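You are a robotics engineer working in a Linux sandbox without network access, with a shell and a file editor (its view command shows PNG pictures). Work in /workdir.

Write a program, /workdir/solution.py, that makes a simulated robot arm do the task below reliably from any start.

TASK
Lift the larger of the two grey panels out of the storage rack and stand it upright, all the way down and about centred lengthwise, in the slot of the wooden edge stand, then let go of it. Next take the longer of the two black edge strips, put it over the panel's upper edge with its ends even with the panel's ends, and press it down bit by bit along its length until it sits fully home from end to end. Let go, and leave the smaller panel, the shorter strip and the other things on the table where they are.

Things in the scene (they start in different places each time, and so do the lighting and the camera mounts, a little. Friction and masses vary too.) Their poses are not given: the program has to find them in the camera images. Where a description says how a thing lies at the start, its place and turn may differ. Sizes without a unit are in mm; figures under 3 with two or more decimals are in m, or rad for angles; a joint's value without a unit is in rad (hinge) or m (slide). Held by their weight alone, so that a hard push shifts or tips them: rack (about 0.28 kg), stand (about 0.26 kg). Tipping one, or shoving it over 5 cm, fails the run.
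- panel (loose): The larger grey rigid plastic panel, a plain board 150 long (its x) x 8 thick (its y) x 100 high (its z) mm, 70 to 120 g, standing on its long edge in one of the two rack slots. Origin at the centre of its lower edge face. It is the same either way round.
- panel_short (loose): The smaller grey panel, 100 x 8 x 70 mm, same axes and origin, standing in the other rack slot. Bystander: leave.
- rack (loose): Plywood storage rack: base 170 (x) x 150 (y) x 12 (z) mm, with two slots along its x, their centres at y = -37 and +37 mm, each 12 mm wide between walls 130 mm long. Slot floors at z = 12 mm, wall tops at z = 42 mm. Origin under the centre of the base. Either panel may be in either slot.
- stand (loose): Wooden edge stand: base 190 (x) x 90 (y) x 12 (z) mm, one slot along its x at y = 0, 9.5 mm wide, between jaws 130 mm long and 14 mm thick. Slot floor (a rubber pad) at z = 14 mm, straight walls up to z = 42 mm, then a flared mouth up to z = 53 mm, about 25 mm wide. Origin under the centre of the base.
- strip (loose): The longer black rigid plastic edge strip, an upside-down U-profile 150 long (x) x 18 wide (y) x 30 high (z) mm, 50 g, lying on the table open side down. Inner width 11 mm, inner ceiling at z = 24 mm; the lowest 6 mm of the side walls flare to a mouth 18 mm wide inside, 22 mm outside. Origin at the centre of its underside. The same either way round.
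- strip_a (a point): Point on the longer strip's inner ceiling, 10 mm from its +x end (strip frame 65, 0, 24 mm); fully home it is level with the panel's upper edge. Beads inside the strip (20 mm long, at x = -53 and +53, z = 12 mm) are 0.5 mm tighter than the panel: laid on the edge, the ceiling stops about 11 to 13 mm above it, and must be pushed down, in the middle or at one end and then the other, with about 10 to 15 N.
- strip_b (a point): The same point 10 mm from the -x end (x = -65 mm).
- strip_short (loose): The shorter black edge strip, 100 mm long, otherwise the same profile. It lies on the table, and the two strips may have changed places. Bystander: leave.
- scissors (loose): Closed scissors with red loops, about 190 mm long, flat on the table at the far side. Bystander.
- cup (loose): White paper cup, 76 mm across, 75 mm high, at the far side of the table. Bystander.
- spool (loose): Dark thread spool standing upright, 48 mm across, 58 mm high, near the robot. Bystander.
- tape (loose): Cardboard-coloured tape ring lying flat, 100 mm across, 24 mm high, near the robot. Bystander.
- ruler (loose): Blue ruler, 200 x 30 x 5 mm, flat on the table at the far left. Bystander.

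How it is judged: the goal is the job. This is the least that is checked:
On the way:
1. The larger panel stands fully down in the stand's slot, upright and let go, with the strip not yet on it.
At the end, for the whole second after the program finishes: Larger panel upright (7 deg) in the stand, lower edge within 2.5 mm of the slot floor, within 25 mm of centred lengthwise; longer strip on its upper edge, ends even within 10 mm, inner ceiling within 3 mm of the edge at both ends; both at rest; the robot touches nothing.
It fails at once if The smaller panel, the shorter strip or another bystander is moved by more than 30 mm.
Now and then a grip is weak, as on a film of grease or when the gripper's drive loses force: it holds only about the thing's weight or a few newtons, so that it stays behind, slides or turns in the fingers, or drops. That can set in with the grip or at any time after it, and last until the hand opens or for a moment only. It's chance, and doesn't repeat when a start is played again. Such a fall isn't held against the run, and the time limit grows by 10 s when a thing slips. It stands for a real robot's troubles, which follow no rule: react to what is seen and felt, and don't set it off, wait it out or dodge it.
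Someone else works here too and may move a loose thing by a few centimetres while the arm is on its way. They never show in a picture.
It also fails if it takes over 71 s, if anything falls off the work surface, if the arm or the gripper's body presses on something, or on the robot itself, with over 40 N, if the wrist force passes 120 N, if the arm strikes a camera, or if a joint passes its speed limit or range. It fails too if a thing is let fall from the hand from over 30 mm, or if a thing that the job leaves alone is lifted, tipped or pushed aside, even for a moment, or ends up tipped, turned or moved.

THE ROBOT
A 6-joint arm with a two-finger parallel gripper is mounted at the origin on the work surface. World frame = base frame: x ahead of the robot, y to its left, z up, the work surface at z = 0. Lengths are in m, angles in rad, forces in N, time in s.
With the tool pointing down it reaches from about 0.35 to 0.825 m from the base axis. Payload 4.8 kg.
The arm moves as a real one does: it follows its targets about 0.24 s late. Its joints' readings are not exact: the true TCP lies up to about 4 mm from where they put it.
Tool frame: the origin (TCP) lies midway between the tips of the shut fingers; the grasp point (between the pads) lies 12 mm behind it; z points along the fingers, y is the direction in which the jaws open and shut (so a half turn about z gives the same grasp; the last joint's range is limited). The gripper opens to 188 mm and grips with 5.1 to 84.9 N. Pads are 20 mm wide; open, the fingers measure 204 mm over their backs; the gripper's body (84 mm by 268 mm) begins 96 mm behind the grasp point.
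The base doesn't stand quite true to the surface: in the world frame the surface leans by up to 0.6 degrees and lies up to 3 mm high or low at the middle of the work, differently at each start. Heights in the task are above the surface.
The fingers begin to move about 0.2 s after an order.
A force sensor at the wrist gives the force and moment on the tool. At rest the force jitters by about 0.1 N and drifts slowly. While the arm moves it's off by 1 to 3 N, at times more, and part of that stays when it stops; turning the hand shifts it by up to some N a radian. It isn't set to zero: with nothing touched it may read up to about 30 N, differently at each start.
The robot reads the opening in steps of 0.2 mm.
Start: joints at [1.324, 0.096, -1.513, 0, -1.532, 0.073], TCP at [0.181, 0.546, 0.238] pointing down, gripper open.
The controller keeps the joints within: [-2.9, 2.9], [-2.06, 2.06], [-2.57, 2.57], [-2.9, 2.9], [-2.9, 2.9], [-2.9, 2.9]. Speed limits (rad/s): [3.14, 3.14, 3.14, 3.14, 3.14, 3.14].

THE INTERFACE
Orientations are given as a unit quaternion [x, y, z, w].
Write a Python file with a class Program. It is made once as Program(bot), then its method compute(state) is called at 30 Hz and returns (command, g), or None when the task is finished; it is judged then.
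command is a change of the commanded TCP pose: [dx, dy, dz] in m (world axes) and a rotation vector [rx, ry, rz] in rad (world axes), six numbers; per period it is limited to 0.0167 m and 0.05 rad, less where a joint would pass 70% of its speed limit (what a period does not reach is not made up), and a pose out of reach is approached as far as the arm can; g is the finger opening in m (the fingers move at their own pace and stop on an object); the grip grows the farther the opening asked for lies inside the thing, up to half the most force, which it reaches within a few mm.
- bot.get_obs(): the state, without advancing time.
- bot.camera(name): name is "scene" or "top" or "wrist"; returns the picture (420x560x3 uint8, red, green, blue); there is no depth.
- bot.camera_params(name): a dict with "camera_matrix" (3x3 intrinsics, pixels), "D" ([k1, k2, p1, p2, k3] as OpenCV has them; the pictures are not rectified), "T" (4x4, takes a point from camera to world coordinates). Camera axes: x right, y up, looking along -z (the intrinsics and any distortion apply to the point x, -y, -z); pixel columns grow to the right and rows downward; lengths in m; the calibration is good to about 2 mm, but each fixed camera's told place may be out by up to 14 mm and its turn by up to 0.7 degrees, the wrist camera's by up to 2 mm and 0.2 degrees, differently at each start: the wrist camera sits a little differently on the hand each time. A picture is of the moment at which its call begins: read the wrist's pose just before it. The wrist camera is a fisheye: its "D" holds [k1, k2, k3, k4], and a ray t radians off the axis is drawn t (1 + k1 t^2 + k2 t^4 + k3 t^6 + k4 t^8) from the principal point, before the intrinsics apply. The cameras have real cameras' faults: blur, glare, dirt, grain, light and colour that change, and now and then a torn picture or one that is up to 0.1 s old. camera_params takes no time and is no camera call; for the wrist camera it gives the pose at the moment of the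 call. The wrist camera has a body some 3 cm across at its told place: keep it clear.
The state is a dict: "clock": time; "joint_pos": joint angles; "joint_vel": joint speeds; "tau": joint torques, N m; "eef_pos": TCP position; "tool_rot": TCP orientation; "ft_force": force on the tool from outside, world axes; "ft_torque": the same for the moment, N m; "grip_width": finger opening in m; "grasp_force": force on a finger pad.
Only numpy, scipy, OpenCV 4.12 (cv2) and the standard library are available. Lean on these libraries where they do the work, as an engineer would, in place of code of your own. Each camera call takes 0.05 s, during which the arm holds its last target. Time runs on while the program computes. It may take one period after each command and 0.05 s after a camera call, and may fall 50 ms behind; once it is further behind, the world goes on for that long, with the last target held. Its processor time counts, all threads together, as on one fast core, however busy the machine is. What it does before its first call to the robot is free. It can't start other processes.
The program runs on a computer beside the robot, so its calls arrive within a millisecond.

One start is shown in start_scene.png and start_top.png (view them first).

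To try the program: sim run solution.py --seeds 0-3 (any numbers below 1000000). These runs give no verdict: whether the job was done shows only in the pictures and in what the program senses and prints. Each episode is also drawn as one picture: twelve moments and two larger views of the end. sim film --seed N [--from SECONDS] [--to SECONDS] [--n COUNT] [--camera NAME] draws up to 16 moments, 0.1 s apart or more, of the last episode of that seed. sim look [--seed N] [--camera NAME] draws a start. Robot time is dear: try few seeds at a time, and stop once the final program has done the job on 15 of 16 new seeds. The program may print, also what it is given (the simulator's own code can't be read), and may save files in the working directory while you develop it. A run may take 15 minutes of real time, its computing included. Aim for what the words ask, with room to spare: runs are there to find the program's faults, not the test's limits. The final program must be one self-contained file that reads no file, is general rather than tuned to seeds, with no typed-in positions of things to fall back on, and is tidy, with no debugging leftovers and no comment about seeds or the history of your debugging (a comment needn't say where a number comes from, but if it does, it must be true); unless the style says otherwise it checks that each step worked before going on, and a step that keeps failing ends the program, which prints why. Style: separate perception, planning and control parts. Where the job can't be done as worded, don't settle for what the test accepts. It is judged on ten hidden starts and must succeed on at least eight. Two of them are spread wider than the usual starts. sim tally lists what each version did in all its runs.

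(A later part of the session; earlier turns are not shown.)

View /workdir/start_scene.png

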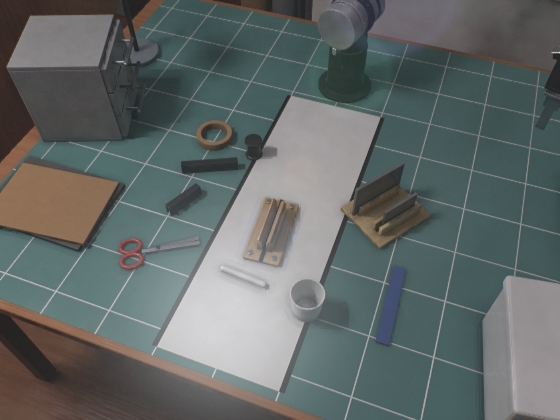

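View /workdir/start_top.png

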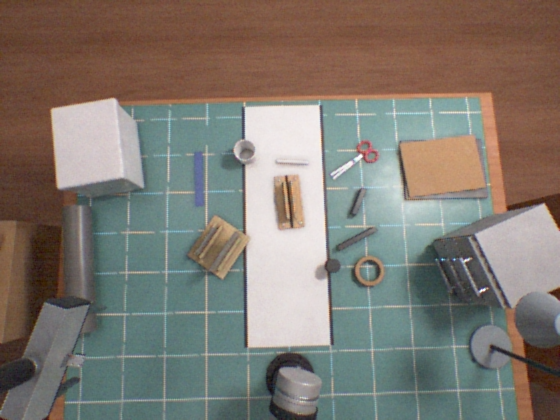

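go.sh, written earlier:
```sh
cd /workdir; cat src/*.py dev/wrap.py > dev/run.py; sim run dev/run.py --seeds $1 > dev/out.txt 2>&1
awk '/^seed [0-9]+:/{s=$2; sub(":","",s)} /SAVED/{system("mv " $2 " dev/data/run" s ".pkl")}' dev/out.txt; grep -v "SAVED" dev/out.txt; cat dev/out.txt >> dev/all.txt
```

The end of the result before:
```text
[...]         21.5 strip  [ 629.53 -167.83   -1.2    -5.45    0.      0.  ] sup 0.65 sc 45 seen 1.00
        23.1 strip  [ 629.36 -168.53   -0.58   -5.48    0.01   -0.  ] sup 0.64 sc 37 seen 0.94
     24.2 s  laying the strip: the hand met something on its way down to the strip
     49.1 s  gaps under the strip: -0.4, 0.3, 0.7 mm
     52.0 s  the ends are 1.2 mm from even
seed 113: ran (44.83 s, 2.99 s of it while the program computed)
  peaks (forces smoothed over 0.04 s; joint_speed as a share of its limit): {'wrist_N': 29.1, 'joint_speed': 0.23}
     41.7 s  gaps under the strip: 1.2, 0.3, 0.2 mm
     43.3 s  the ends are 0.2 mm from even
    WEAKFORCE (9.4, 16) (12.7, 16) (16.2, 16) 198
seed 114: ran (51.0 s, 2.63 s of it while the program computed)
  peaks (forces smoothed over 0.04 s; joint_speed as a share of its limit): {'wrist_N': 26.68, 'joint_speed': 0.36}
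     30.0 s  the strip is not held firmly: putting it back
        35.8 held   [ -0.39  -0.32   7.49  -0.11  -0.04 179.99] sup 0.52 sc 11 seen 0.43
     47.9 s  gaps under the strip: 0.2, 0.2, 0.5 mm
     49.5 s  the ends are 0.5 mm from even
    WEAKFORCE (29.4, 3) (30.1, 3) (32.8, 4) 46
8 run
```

```bash
cd /workdir; wc -l src/*; cat src/a_head.py src/c_control.py src/e_plan.py
```

```bash
cd /workdir; cat src/b_percep.py
```

```bash
cd /workdir; awk '/^seed 110:/,/JOINTS/' dev/out.txt | cut -c1-220; awk '/^seed 112:/,/JOINTS/' dev/out.txt | cut -c1-220; cat dev/go.sh; ls dev
```

```text
   54 src/a_head.py
  519 src/b_percep.py
  163 src/c_control.py
  589 src/e_plan.py
 1325 total
"""Stand the larger panel in the edge stand and press the longer edge strip onto it.

Three parts:
  perception  finds things roughly in the fixed cameras and fits box models to wrist pictures
  control     turns wanted motions into per-period commands, with force guards
  planning    the order of the steps, their checks and their retries

Lengths are in m, angles in rad, forces in N.
"""
from collections import Counter, deque, namedtuple
from functools import cached_property

import cv2
import numpy as np
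from scipy.spatial.transform import Rotation

cv2.setNumThreads(1)

MM = 1e-3
DEG = np.pi / 180


def frame(x=0.0, y=0.0, z=0.0, yaw=0.0, pitch=0.0, roll=0.0):
    """4x4 pose from a position and turns about z, then the new y, then the new x."""
    pose = np.eye(4)
    pose[:3, :3] = Rotation.from_euler("ZYX", [yaw, pitch, roll]).as_matrix()
    pose[:3, 3] = x, y, z
    return pose


def tool_pose(state):
    pose = frame(*state["eef_pos"])
    pose[:3, :3] = Rotation.from_quat(state["tool_rot"]).as_matrix()
    return pose


def apply(pose, points):
    return np.asarray(points) @ pose[:3, :3].T + pose[:3, 3]


def between(a, b):
    """Pose b as seen from pose a."""
    return np.linalg.solve(a, b)


def heading(pose):
    return np.arctan2(pose[1, 0], pose[0, 0])


def nearest_turn(angle, reference, period=np.pi):
    """The angle equal to `angle` modulo `period` that lies nearest to `reference`."""
    return reference + (angle - reference + period / 2) % period - period / 2


# ======================================================================================
# Control
# ======================================================================================

PERIOD = 1 / 30
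GRIP_DELAY = 0.2


class StepFailed(Exception):
    """A step did not work; the message says what was seen or felt."""


def pointing_down(position, yaw):
    return frame(*position, yaw, 0, np.pi)


def raised(pose, height):
    """`pose` with its origin at the given world height."""
    pose = pose.copy()
    pose[2, 3] = height
    return pose


def gap(a, b):
    """World translation and rotation vector that lead from pose a to pose b."""
    return b[:3, 3] - a[:3, 3], Rotation.from_matrix(b[:3, :3] @ a[:3, :3].T).as_rotvec()


class Arm:
    """Motion primitives. Each is a generator that yields one command per period."""

    def __init__(self, state):
        self.forces = deque(maxlen=6)
        self.update(state)
        self.target = self.last_gripping = self.tool
        self.opening = state["grip_width"]
        self.force_zero = self.forces[-1]
        self.synchronised = False

    def update(self, state):
        self.state = state
        self.tool = tool_pose(state)
        if state["grasp_force"] > 1 and state["grip_width"] > 5 * MM:
            self.last_gripping = self.tool
        self.forces.append(np.asarray(state["ft_force"], float))

    @property
    def clock(self):
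        return self.state["clock"]

    @property
    def width(self):
        return self.state["grip_width"]

    @property
    def height(self):
        return self.tool[2, 3]

    @property
    def force(self):
        return np.mean(list(self.forces)[-2:], axis=0) - self.force_zero

    def tare(self):
        self.force_zero = np.mean(self.forces, axis=0)

    def step(self, pose):
        command = np.concatenate(gap(self.target, pose))
        self.target = pose
        yield command

    def wait(self, seconds):
        end = self.clock + seconds
        while self.clock < end:
            yield np.zeros(6)

    def settle(self, tolerance=1.2 * MM, timeout=1.0):
        """Wait in free space until the arm has come to rest at its target."""
        end = self.clock + timeout
        recent = deque(maxlen=4)
        yield from self.wait(0.15)
        while self.clock < end:
            recent.append(self.tool[:3, 3])
            still = len(recent) == 4 and np.linalg.norm(recent[-1] - recent[0]) < 0.4 * tolerance
            if still and self.synchronised and np.linalg.norm(gap(self.tool, self.target)[0]) < tolerance:
                return
            yield np.zeros(6)
        if not self.synchronised:
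            # The controller's first target is not exactly the first reading; at rest they agree.
            self.target, self.synchronised = self.tool, True

    def move(self, *goals, speed=0.35, acceleration=1.0, watch=None):
        """Go through the poses with rounded corners. `watch` is called every period and may raise."""
        legs, start, begin = [], self.target, 0.0
        for goal in goals:
            shift, turn = gap(start, goal)
            length, angle = np.linalg.norm(shift), np.linalg.norm(turn)
            duration = max(1.5 * length / speed, np.sqrt(6 * length / acceleration) * 0.8,
                           1.5 * angle / 1.2, np.sqrt(angle), 0.1)
            if legs:
                begin -= 0.25 * min(duration, legs[-1][1])
            legs.append((begin, duration, shift, turn))
            start, begin = goal, begin + duration
        origin = self.target
        for n in range(1, int(begin / PERIOD) + 2):
            pose = origin.copy()
            for first, duration, shift, turn in legs:
                u = np.clip((n * PERIOD - first) / duration, 0, 1)
                share = u * u * (3 - 2 * u)
                pose[:3, 3] += share * shift
                pose[:3, :3] = Rotation.from_rotvec(share * turn).as_matrix() @ pose[:3, :3]
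            yield from self.step(pose)
            if watch:
                watch()

    def lower(self, floor, speed, limit):
        """Go straight down to the height `floor`, slowing as the force nears `limit`.

        Returns the height at which the force reached the limit, or None if it never did.
        """
        deadline = None
        while deadline is None or self.clock < deadline:
            push = self.force[2]
            if push > limit:
                stopped = self.height
                if self.target[2, 3] < stopped:
                    yield from self.step(raised(self.target, min(stopped, self.target[2, 3] + 15 * MM)))
                return stopped
            pace = speed * np.clip(1.2 - push / limit, 0.3, 1)
            height = max(floor, self.target[2, 3] - pace * PERIOD)
            if height == floor and deadline is None:
                deadline = self.clock + 0.35
            yield from self.step(raised(self.target, height))
        return None

    def rock(self, stroke, floor, force=6.0):
        """Sway once to either side while leaning down lightly, so that a wedged thing finds its way in."""
        centre, height = self.target, self.target[2, 3]
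        for phase in np.linspace(0, 2 * np.pi, 36):
            height -= np.clip(1 - self.force[2] / force, -1, 1) * 0.015 * PERIOD
            yield from self.step(frame(*stroke * np.sin(phase)) @ raised(centre, max(floor, height)))
        yield from self.wait(0.2)

    def lift(self, height):
        """Go straight up to `height`, and wait until the tool is well on its way there."""
        clear = max(height - 0.01, (self.height + height) / 2)
        yield from self.move(raised(self.target, height), acceleration=2.0)
        end = self.clock + 0.6
        while self.height < clear and self.clock < end:
            yield np.zeros(6)

    def set_fingers(self, opening):
        """Order an opening and wait until the fingers have stopped."""
        self.opening = opening
        if abs(self.width - opening) < 1.5 * MM:
            return
        yield from self.wait(GRIP_DELAY + 0.08)
        end = self.clock + 1.2
        recent = deque(maxlen=4)
        while self.clock < end and (len(recent) < 4 or np.ptp(recent) > 0.5 * MM):
            recent.append(self.width)
            yield np.zeros(6)


# ======================================================================================
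# Planning
# ======================================================================================

LOOSE_HEIGHT = 0.122            # nothing loose stands higher than this
TRAVEL_HEIGHT = 0.17            # of the TCP: the hand and what it holds clear every loose thing
HIGH_TRAVEL_HEIGHT = 0.3        # the same beside the furniture
FURNITURE_NEAR = 45 * MM        # nearer than this, the hand comes and goes from high up
FURNITURE_DOUBT = 0.12          # nearer than this, the hand feels its way down
BODY_HEIGHT = 108 * MM          # of the underside of the hand's body above the TCP
LOOK_OPENING = 0.08
FOUND, TRACKED = 0.6, 0.5       # share of a model's edges that must show: at first sight, and after
WEAK_GRIP = 8.0                 # pad force below which a grip is taken again
PRESS_FORCE = 22.0
PRESS_SPOTS = (-55 * MM, 0.0, 55 * MM)
PICK_TILT = 30 * DEG            # a fallen thing is turned upright this much before, and the rest after, its pick
ATTEMPTS = 4

# `side_depth` and `end_depth`: how far the fingertips reach down over it in the two kinds of grip.
# `hover`: height above it of the last look. `play`: room left between it and the open fingers.
# `swing`: how far it may turn in a weak grip.
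Thing = namedtuple("Thing", "name boxes height width side_depth end_depth hover play swing")
THE_PANEL = Thing("panel", PANEL, PANEL_HEIGHT, PANEL_THICKNESS, 45 * MM, 40 * MM, 15 * MM, 30 * MM, 2 * DEG)
THE_STRIP = Thing("strip", STRIP, STRIP_HEIGHT, STRIP_WIDTH, 23 * MM, 13 * MM, 45 * MM, 16 * MM, 40 * DEG)
Grasp = namedtuple("Grasp", "point turn width")     # TCP and tool orientation in the thing's frame
Held = namedtuple("Held", "thing width grip")       # grip: the thing's pose in the tool frame

# Points around the hand's body and camera, in the tool frame.
HAND_OUTLINE = np.array([[x, y, -108] for x in (-42, 42) for y in np.linspace(-134, 134, 11)]
                        + [[82, -33, -202], [82, -3, -202]]) * MM


def azimuth(pose):
    return np.arctan2(pose[1, 3], pose[0, 3])


def wrist_turn(tool):
    """About how far the hand is turned from the middle of the last joint's range."""
    return nearest_turn(heading(tool) - azimuth(tool), 0, 2 * np.pi)


def is_upright(pose):
    return abs(pose[2, 2]) > 0.7


def hand_over(pose, yaw, x=0.0, z=0.0):
    """Tool pointing down at the point (x, 0, z) of a thing, square to it and turned nearest to `yaw`."""
    return pointing_down(apply(pose, [x, 0, z]), nearest_turn(heading(pose), yaw, np.pi / 2))


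def look_pose(pose, yaw, side, back):
    """Tool pose from which the wrist camera sees the whole of a thing."""
    goal = raised(hand_over(pose, yaw) @ frame(-back, side), TRAVEL_HEIGHT)
    radius = np.linalg.norm(goal[:2, 3])
    goal[:2, 3] *= np.clip(radius, 0.37, 0.8) / radius
    return goal


def grasp_pose(pose, grasp):
    """The tool pose of a grasp, with no regard to a slight lean of an upright thing."""
    level = frame(yaw=heading(pose)) if is_upright(pose) else pose
    tool = frame(*apply(pose, grasp.point))
    tool[:3, :3] = level[:3, :3] @ grasp.turn
    return tool


def differs(a, b, distance, angle):
    shift, turn = gap(a, b)
    return np.linalg.norm(shift[:2]) > distance or np.linalg.norm(turn) > angle


class Job:
    """The steps of the task. Each is a generator of commands that raises StepFailed if its check fails."""

    def __init__(self, arm, eyes):
        self.arm, self.eyes = arm, eyes
        self.held = None
        self.dropped_at = None          # where a thing left the fingers, until it is picked up again
        self.rack = self.stand = None
        self.panel_in_stand = None      # pose in the stand's frame, once it has been let go there
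        self.panel_top = None           # height at which the shut fingers touch the standing panel
        self.height_error = 0.0         # touched height less seen height
        self.obstructions = Counter()   # for each thing, how often the hand was stopped short of it
        self.views = eyes.overview()
        self.furniture = furniture_distance(self.views)
        self.places = {"rack": candidates(self.views, rack_score, RACK)}
        eyes.wrist()                    # the open fingers calibrate the wrist camera

    def run(self):
        steps = (("standing the panel", self.stand_panel, ATTEMPTS), ("laying the strip", self.lay_strip, ATTEMPTS),
                 ("pressing the strip", self.press_strip, 2), ("checking its ends", self.check_ends, 2))
        for name, step, attempts in steps:
            for _ in range(attempts):
                try:
                    yield from step()
                    self.say(f"{name}: done")
                    break
                except StepFailed as reason:
                    self.say(f"{name}: {reason}")
                    yield from self.arm.lift(max(self.arm.target[2, 3], TRAVEL_HEIGHT))
            else:
                self.say(f"giving up: {name} failed {attempts} times")
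                return

    def say(self, text):
        print(f"{self.arm.clock:5.1f} s  {text}")

    # ---- moving about ------------------------------------------------------------------

    def clearance(self, tool):
        """Least distance, seen from above, between the hand and the furniture."""
        cells = np.round((apply(tool, HAND_OUTLINE)[:, :2] - GRID[0, 0]) / CELL).astype(int)
        return self.furniture[tuple(np.clip(cells, 0, np.array(self.furniture.shape) - 1).T)].min()

    def effort(self, tool):
        """Cost of a tool pose: the last joint's turn, and less so the turn needed to get there."""
        return abs(wrist_turn(tool)) + 0.3 * np.linalg.norm(gap(self.arm.target, tool)[1])

    def yaw_along(self, pose):
        return heading(min((hand_over(pose, heading(pose) + turn) for turn in (0, np.pi)), key=self.effort))

    def feel_held(self):
        if self.held and self.arm.width < self.held.width - 4 * MM:
            name, pose = self.held.thing.name, self.arm.last_gripping @ self.held.grip
            self.held, self.dropped_at = None, frame(*pose[:2, 3], self.rack[2, 3], heading(pose))
            raise StepFailed(f"the {name} has dropped from the fingers")

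    def travel(self, goal, opening=None):
        """Up, across and down to `goal`, at a height that clears whatever is in between.

        The fingers go to `opening` once they are above the loose things.
        """
        arm, start = self.arm, self.arm.target

        def watch():
            self.feel_held()
            if opening is not None and arm.height > LOOSE_HEIGHT + 10 * MM:
                arm.opening = opening

        ends = (start, goal) if arm.synchronised else (goal,)
        tight = min(self.clearance(tool) for tool in ends) < FURNITURE_NEAR
        height = HIGH_TRAVEL_HEIGHT if tight else TRAVEL_HEIGHT
        route = [raised(start, height)] if start[2, 3] < height - 0.015 else []
        turn = wrist_turn(goal) - wrist_turn(start) + azimuth(goal) - azimuth(start)
        if abs(turn) > 150 * DEG:       # the shortest way round might lead past the last joint's limit
< truncated lines 368-530 >
... yield from self.travel(raised(above, TRAVEL_HEIGHT), grasp.width + thing.play)
                yield from self.feel_down(thing, above[2, 3])
                yield from arm.settle()
            else:
                yield from self.travel(above, grasp.width + thing.play)
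            pose = see_again(pose)
            if not differs(arm.tool, grasp_pose(pose, grasp), 8 * MM, 4 * DEG):
                break
        else:
            raise StepFailed(f"the {thing.name} does not stay in one place")
        pose = frame(z=self.height_error) @ pose
        tool = grasp_pose(pose, grasp)
        yield from arm.move(raised(tool, arm.target[2, 3] - 5 * MM))
        for _ in range(3):
            yield from self.feel_down(thing, tool[2, 3], to_table=not is_upright(pose))
            if (yield from self.grip(thing, pose, grasp)):
                self.dropped_at = None
                return
        raise StepFailed(f"the {thing.name} cannot be held")

    def grip(self, thing, pose, grasp):
        """Shut the fingers and lift a little. If the thing is not held firmly, put it back and return False."""
        arm = self.arm
        yield from arm.set_fingers(grasp.width - 8 * MM)
        if abs(arm.width - grasp.width) > 3.5 * MM:
            found = arm.width
            yield from self.let_go(grasp.width)
            raise StepFailed(f"the {thing.name} is not between the fingers, which stop {found / MM:.0f} mm apart")
        grip, gripped_at = between(arm.tool, pose), arm.height
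        grip[:3, :3], grip[1, 3] = grasp.turn.T, 0      # the pads square and centre it
        self.held = Held(thing, grasp.width, grip)
        yield from arm.move(raised(arm.target, gripped_at + (22 if thing is THE_PANEL else 13) * MM), acceleration=0.5)
        yield from arm.settle(4 * MM)
        if arm.width > grasp.width - 4 * MM and arm.state["grasp_force"] > WEAK_GRIP and not self.see_held():
            return True
        self.say(f"the {thing.name} is not held firmly: putting it back")
        arm.tare()
        yield from arm.lower(gripped_at, 0.035, 6.0)
        yield from self.let_go(grasp.width)
        return False

    def let_go(self, width):
        self.held = None
        yield from self.arm.set_fingers(width + 18 * MM)

    def tool_for(self, goal):
        """The tool pose that puts the held thing upright at `goal`, with the wrist away from the furniture."""
        level = frame(*goal[:3, 3], heading(goal))
        tools = [level @ frame(yaw=turn) @ np.linalg.inv(self.held.grip) for turn in (0, np.pi)]
        return min(tools, key=lambda t: self.effort(t) + (self.clearance(t @ frame(z=-0.25)) < FURNITURE_NEAR))

    def line_up(self, goal, entry):
        """Bring the held thing to `entry` above `goal`, a pose in the stand's frame; return its tool pose."""
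        arm = self.arm
        self.see_held()
        for _ in range(ATTEMPTS):
            seat = self.tool_for(self.stand @ goal)
            above = raised(seat, seat[2, 3] + entry)
            turning = np.linalg.norm(gap(arm.target, above)[1]) > 15 * DEG
            route = [raised(above, max(arm.target[2, 3], above[2, 3] + 30 * MM))] if turning else []
            yield from arm.move(*route, above, watch=self.feel_held)
            yield from arm.settle()
            slipped = self.see_held()
            try:
                self.see_stand()
            except StepFailed:
                if is_upright(seat):    # a leaning hand may hide the stand from its own camera
                    raise
            seat = self.tool_for(self.stand @ goal)
            if not slipped and not differs(arm.tool, seat, 4 * MM, 2 * DEG):
                return frame(z=self.height_error) @ seat
        raise StepFailed(f"the {self.held.thing.name} cannot be lined up")

    def set_down(self, goal, entry, beyond, force, short):
        """Lower the held thing to `goal` and let go of it.

        It is lined up `entry` above the goal and sent `beyond` it, until it pushes with `force`.
        It has jammed if it stops more than `short` above the goal.
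        """
        arm = self.arm
        seat = yield from self.line_up(goal, entry)
        lined_up_with, floor, jammed = self.stand, seat[2, 3] - beyond, seat[2, 3] + short
        arm.tare()
        yield from arm.move(raised(seat, arm.target[2, 3] - 6 * MM))
        stop = yield from arm.lower(floor, 0.027, force)
        for stroke in (4 * MM, 6 * MM):
            if stop is not None and stop > jammed:
                yield from arm.rock(self.stand[:3, 1] * stroke, floor)
                stop = yield from arm.lower(floor, 0.027, force)
        self.feel_held()
        if stop is not None and stop > jammed:
            raise StepFailed(f"the {self.held.thing.name} jammed {(stop - seat[2, 3]) / MM:.0f} mm short")
        if stop is None and arm.force[2] < 5 and is_upright(seat):
            # Nothing pushes back: either the grip is weak, or the stand is no longer underneath.
            self.see_stand()
            if differs(self.stand, lined_up_with, 7 * MM, 5 * DEG):
                raise StepFailed("the stand has been moved")
        yield from self.let_go(self.held.width)

    def press(self, x, level, clearance):
        """Push down with the shut fingers at `x` along the panel; return the height at which they stop."""
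        arm = self.arm
        above = hand_over(self.stand @ self.panel_in_stand, heading(arm.target), x, PANEL_HEIGHT)
        yield from arm.move(raised(above, level + clearance))
        yield from arm.settle(4 * MM)
        yield from arm.set_fingers(0)
        arm.tare()
        stop = yield from arm.lower(level - 12 * MM, 0.025, PRESS_FORCE)
        if stop is not None:
            yield from arm.lift(stop + 10 * MM)
        return stop

    # ---- the panel ---------------------------------------------------------------------

    def find_dropped_panel(self):
        """Its pose if it lies on the table; None if it has fallen into a slot."""
        yield from self.go_to_look(self.dropped_at, height=0.24)
        view = self.picture()
        in_slots = [locate_panel(view, boxes, pose, slot) if pose is not None else None
                    for boxes, pose, slot in ((RACK, self.rack, RACK_SLOT), (STAND, self.stand, STAND_SLOT))]
        view.wipe_lines()
        flat = locate_fallen(view, [[(PANEL, PANEL_FLAT)]], self.dropped_at)
        fit = best_fit(f for f in in_slots + [flat] if f is not None)
        if fit.support < TRACKED:
            raise StepFailed("the dropped panel was not found")
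        if fit is flat:
            # It has toppled about its lower edge, which is therefore the one nearer to where it fell.
            poses = [flat.pose @ frame(yaw=turn) @ PANEL_FLAT for turn in (0, np.pi)]
            return min(poses, key=lambda pose: np.linalg.norm(gap(pose, self.dropped_at)[0]))
        self.dropped_at = None
        self.panel_in_stand = between(self.stand, fit.pose) if fit is in_slots[1] else None
        return None

    def pick_panel(self):
        """Pick up the panel from wherever it is, unless it already stands centred in the stand."""
        pose = None if self.dropped_at is None else (yield from self.find_dropped_panel())
        if pose is not None:
            self.say("the panel lies flat")
            yield from self.pick(THE_PANEL, pose, self.tracker(THE_PANEL, PANEL_FLAT))
        elif self.panel_in_stand is not None:
            yield from self.go_to_look(self.stand, 35 * MM)
            pose = self.see_panel_in_stand()
            if abs(self.panel_in_stand[0, 3]) < 10 * MM:
                return
            yield from self.pick(THE_PANEL, pose, lambda _: self.see_panel_in_stand(4 * MM))
        else:
            self.rack = yield from self.visit("rack", locate_rack)
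            if "stand" not in self.places:
                self.places["stand"] = candidates(self.views, stand_score, STAND, [(RACK, self.rack)])
            pose = self.see("panel", lambda view: locate_panel(view, RACK, self.rack, RACK_SLOT))
            yield from self.pick(THE_PANEL, pose, self.see_panel_in_rack)
        self.panel_in_stand = None

    def stand_panel(self):
        if not self.held:
            yield from self.pick_panel()
        if self.held:
            self.stand = yield from self.visit("stand", lambda view, guess: locate(view, whole(STAND), guess))
            yield from self.set_down(STAND_SLOT, STAND_TOP - STAND_FLOOR + 16 * MM, 10 * MM, 7.0, 20 * MM)
            self.panel_in_stand = STAND_SLOT
            yield from self.go_to_look(self.stand, 35 * MM)
            self.see_panel_in_stand()
            if abs(self.panel_in_stand[0, 3]) >= 10 * MM:
                raise StepFailed(f"the panel stands {self.panel_in_stand[0, 3] / MM:.0f} mm off centre")
        # A push on its edge makes sure that the panel is all the way down, and gives the edge's height.
        self.arm.opening = 0
        seen_top = self.stand[2, 3] + STAND_FLOOR + PANEL_HEIGHT
        self.panel_top = yield from self.press(0, seen_top, 14 * MM)
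        if self.panel_top is None:
            self.dropped_at, self.panel_in_stand = self.stand, None
            raise StepFailed("the panel is not in the stand")
        if self.panel_top > seen_top + 10 * MM:
            raise StepFailed("the panel does not go all the way down")
        self.height_error = self.panel_top - seen_top

    # ---- the strip ---------------------------------------------------------------------

    def strip_on_panel(self, view, gap_left):
        """Fit of the strip on the panel's edge, and how far its ends are from even."""
        panel = self.stand @ self.panel_in_stand
        guess = panel @ STRIP_HOME @ frame(z=gap_left)
        fit = locate(view, whole(STRIP), guess, (40 * MM, 3 * MM), 0)
        return fit, between(panel, fit.pose)[0, 3]

    def pick_dropped_strip(self):
        """Pick the strip up again, unless it has fallen just where it belongs."""
        yield from self.go_to_look(self.dropped_at, height=0.24)
        view = self.picture()
        on_panel, uneven = self.strip_on_panel(view, 12 * MM)
        if on_panel.support > 0.78 and not differs(self.dropped_at, self.stand, 0.05, np.inf):
            if abs(uneven) > 12 * MM:
                yield from self.pick(THE_STRIP, on_panel.pose, self.tracker(THE_STRIP))
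            self.dropped_at = None
            return
        self.hide_holders(view)
        models = {lie: [(HOLLOW_STRIP, pose)] for lie, pose in STRIP_LIES.items()}
        place = locate_fallen(view, [models["upright"], models["on its left side"]], self.dropped_at).pose
        # Its open side only shows from that side, so it is looked at from both.
        scores = Counter()
        for side in (-55 * MM, 90 * MM):
            yield from self.go_to_look(place, side)
            view = self.picture()
            fits = {lie: locate(view, parts, place, (20 * MM, 15 * MM), 3 * DEG) for lie, parts in models.items()}
            scores.update({lie: fit.score for lie, fit in fits.items()})
        lie = max(scores, key=scores.get)
        if fits[lie].support < TRACKED:
            raise StepFailed("the dropped strip was not found")
        self.say(f"the strip lies {lie}")
        if lie == "upside down":
            raise StepFailed("the strip cannot be turned over")
        if lie == "upright":
            self.places["strip"][0], self.dropped_at = fits[lie].pose, None
        yield from self.pick(THE_STRIP, fits[lie].pose @ STRIP_LIES[lie], self.tracker(THE_STRIP, STRIP_LIES[lie]))

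    def lay_strip(self):
        if self.dropped_at is not None:
            yield from self.pick_dropped_strip()
        elif not self.held:
            if "strip" not in self.places:
                taken = [(RACK, self.rack), (STAND, self.stand)]
                self.places["strip"] = candidates(self.views, strip_score, STRIP, taken)
            pose = yield from self.visit("strip", self.find_strip)
            yield from self.pick(THE_STRIP, pose, self.tracker(THE_STRIP))
        if self.held:
            yield from self.go_to_look(self.stand, 28 * MM)
            self.see_panel_in_stand(4 * MM)
            # It is only pushed into its beads here, and less far if the fingers are at its ends.
            gap_left = 5 * MM if self.held.width < LENGTH else 9 * MM
            yield from self.set_down(self.panel_in_stand @ STRIP_HOME, STRIP_CEILING + 16 * MM, -gap_left, 18.0, 17 * MM)

    def press_strip(self):
        """Press at one end, in the middle and at the other end, then again wherever a gap was left."""
        if self.dropped_at is not None or self.held:
            yield from self.lay_strip()
        home = self.panel_top + STRIP_HEIGHT - STRIP_CEILING
        yield from self.arm.lift(max(self.arm.target[2, 3], home + 28 * MM))
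        if not is_upright(self.arm.target):
            yield from self.go_to_look(self.stand)
            self.see_stand(with_strip=True)
        yield from self.arm.set_fingers(0)
        gaps = {}
        for x in PRESS_SPOTS * 2:
            if gaps.get(x, np.inf) > 1.2 * MM:
                stop = yield from self.press(x, home, 10 * MM if gaps else 19 * MM)
                if stop is None or stop < home - 3.5 * MM:
                    self.dropped_at = self.stand
                    raise StepFailed("the strip is not on the panel")
                gaps[x] = stop - home
        if max(gaps.values()) > 2 * MM:
            raise StepFailed(f"the strip stays {max(gaps.values()) / MM:.1f} mm short of home")
        self.say("gaps under the strip: " + ", ".join(f"{g / MM:.1f}" for g in gaps.values()) + " mm")

    def check_ends(self):
        """Look whether the ends are even; if not, even them by squeezing strip and panel together."""
        arm = self.arm
        yield from self.go_to_look(self.stand)
        self.see_stand(with_strip=True)
        fit, uneven = self.strip_on_panel(self.picture(), 0)
        if fit.support < TRACKED:
            raise StepFailed("the strip is not to be seen on the panel")
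        self.say(f"the ends are {abs(uneven) / MM:.1f} mm from even")
        if abs(uneven) > 7 * MM:
            panel = self.stand @ self.panel_in_stand
            tools = [hand_over(panel, heading(panel) + turn, uneven / 2, 65 * MM) for turn in (np.pi / 2, -np.pi / 2)]
            tool = min(tools, key=self.effort)
            yield from self.travel(raised(tool, self.panel_top + 20 * MM), 0.186)
            yield from self.feel_down(THE_STRIP, tool[2, 3])
            yield from arm.set_fingers(LENGTH - 8 * MM)
            yield from self.let_go(LENGTH)
            raise StepFailed("they were uneven and have been squeezed")


class Program:
    def __init__(self, bot):
        self.arm = Arm(bot.get_obs())
        self.job = Job(self.arm, Eyes(bot))
        self.commands = self.job.run()

    def compute(self, state):
        self.arm.update(state)
        command = next(self.commands, None)
        return None if command is None else (command, self.arm.opening)
```

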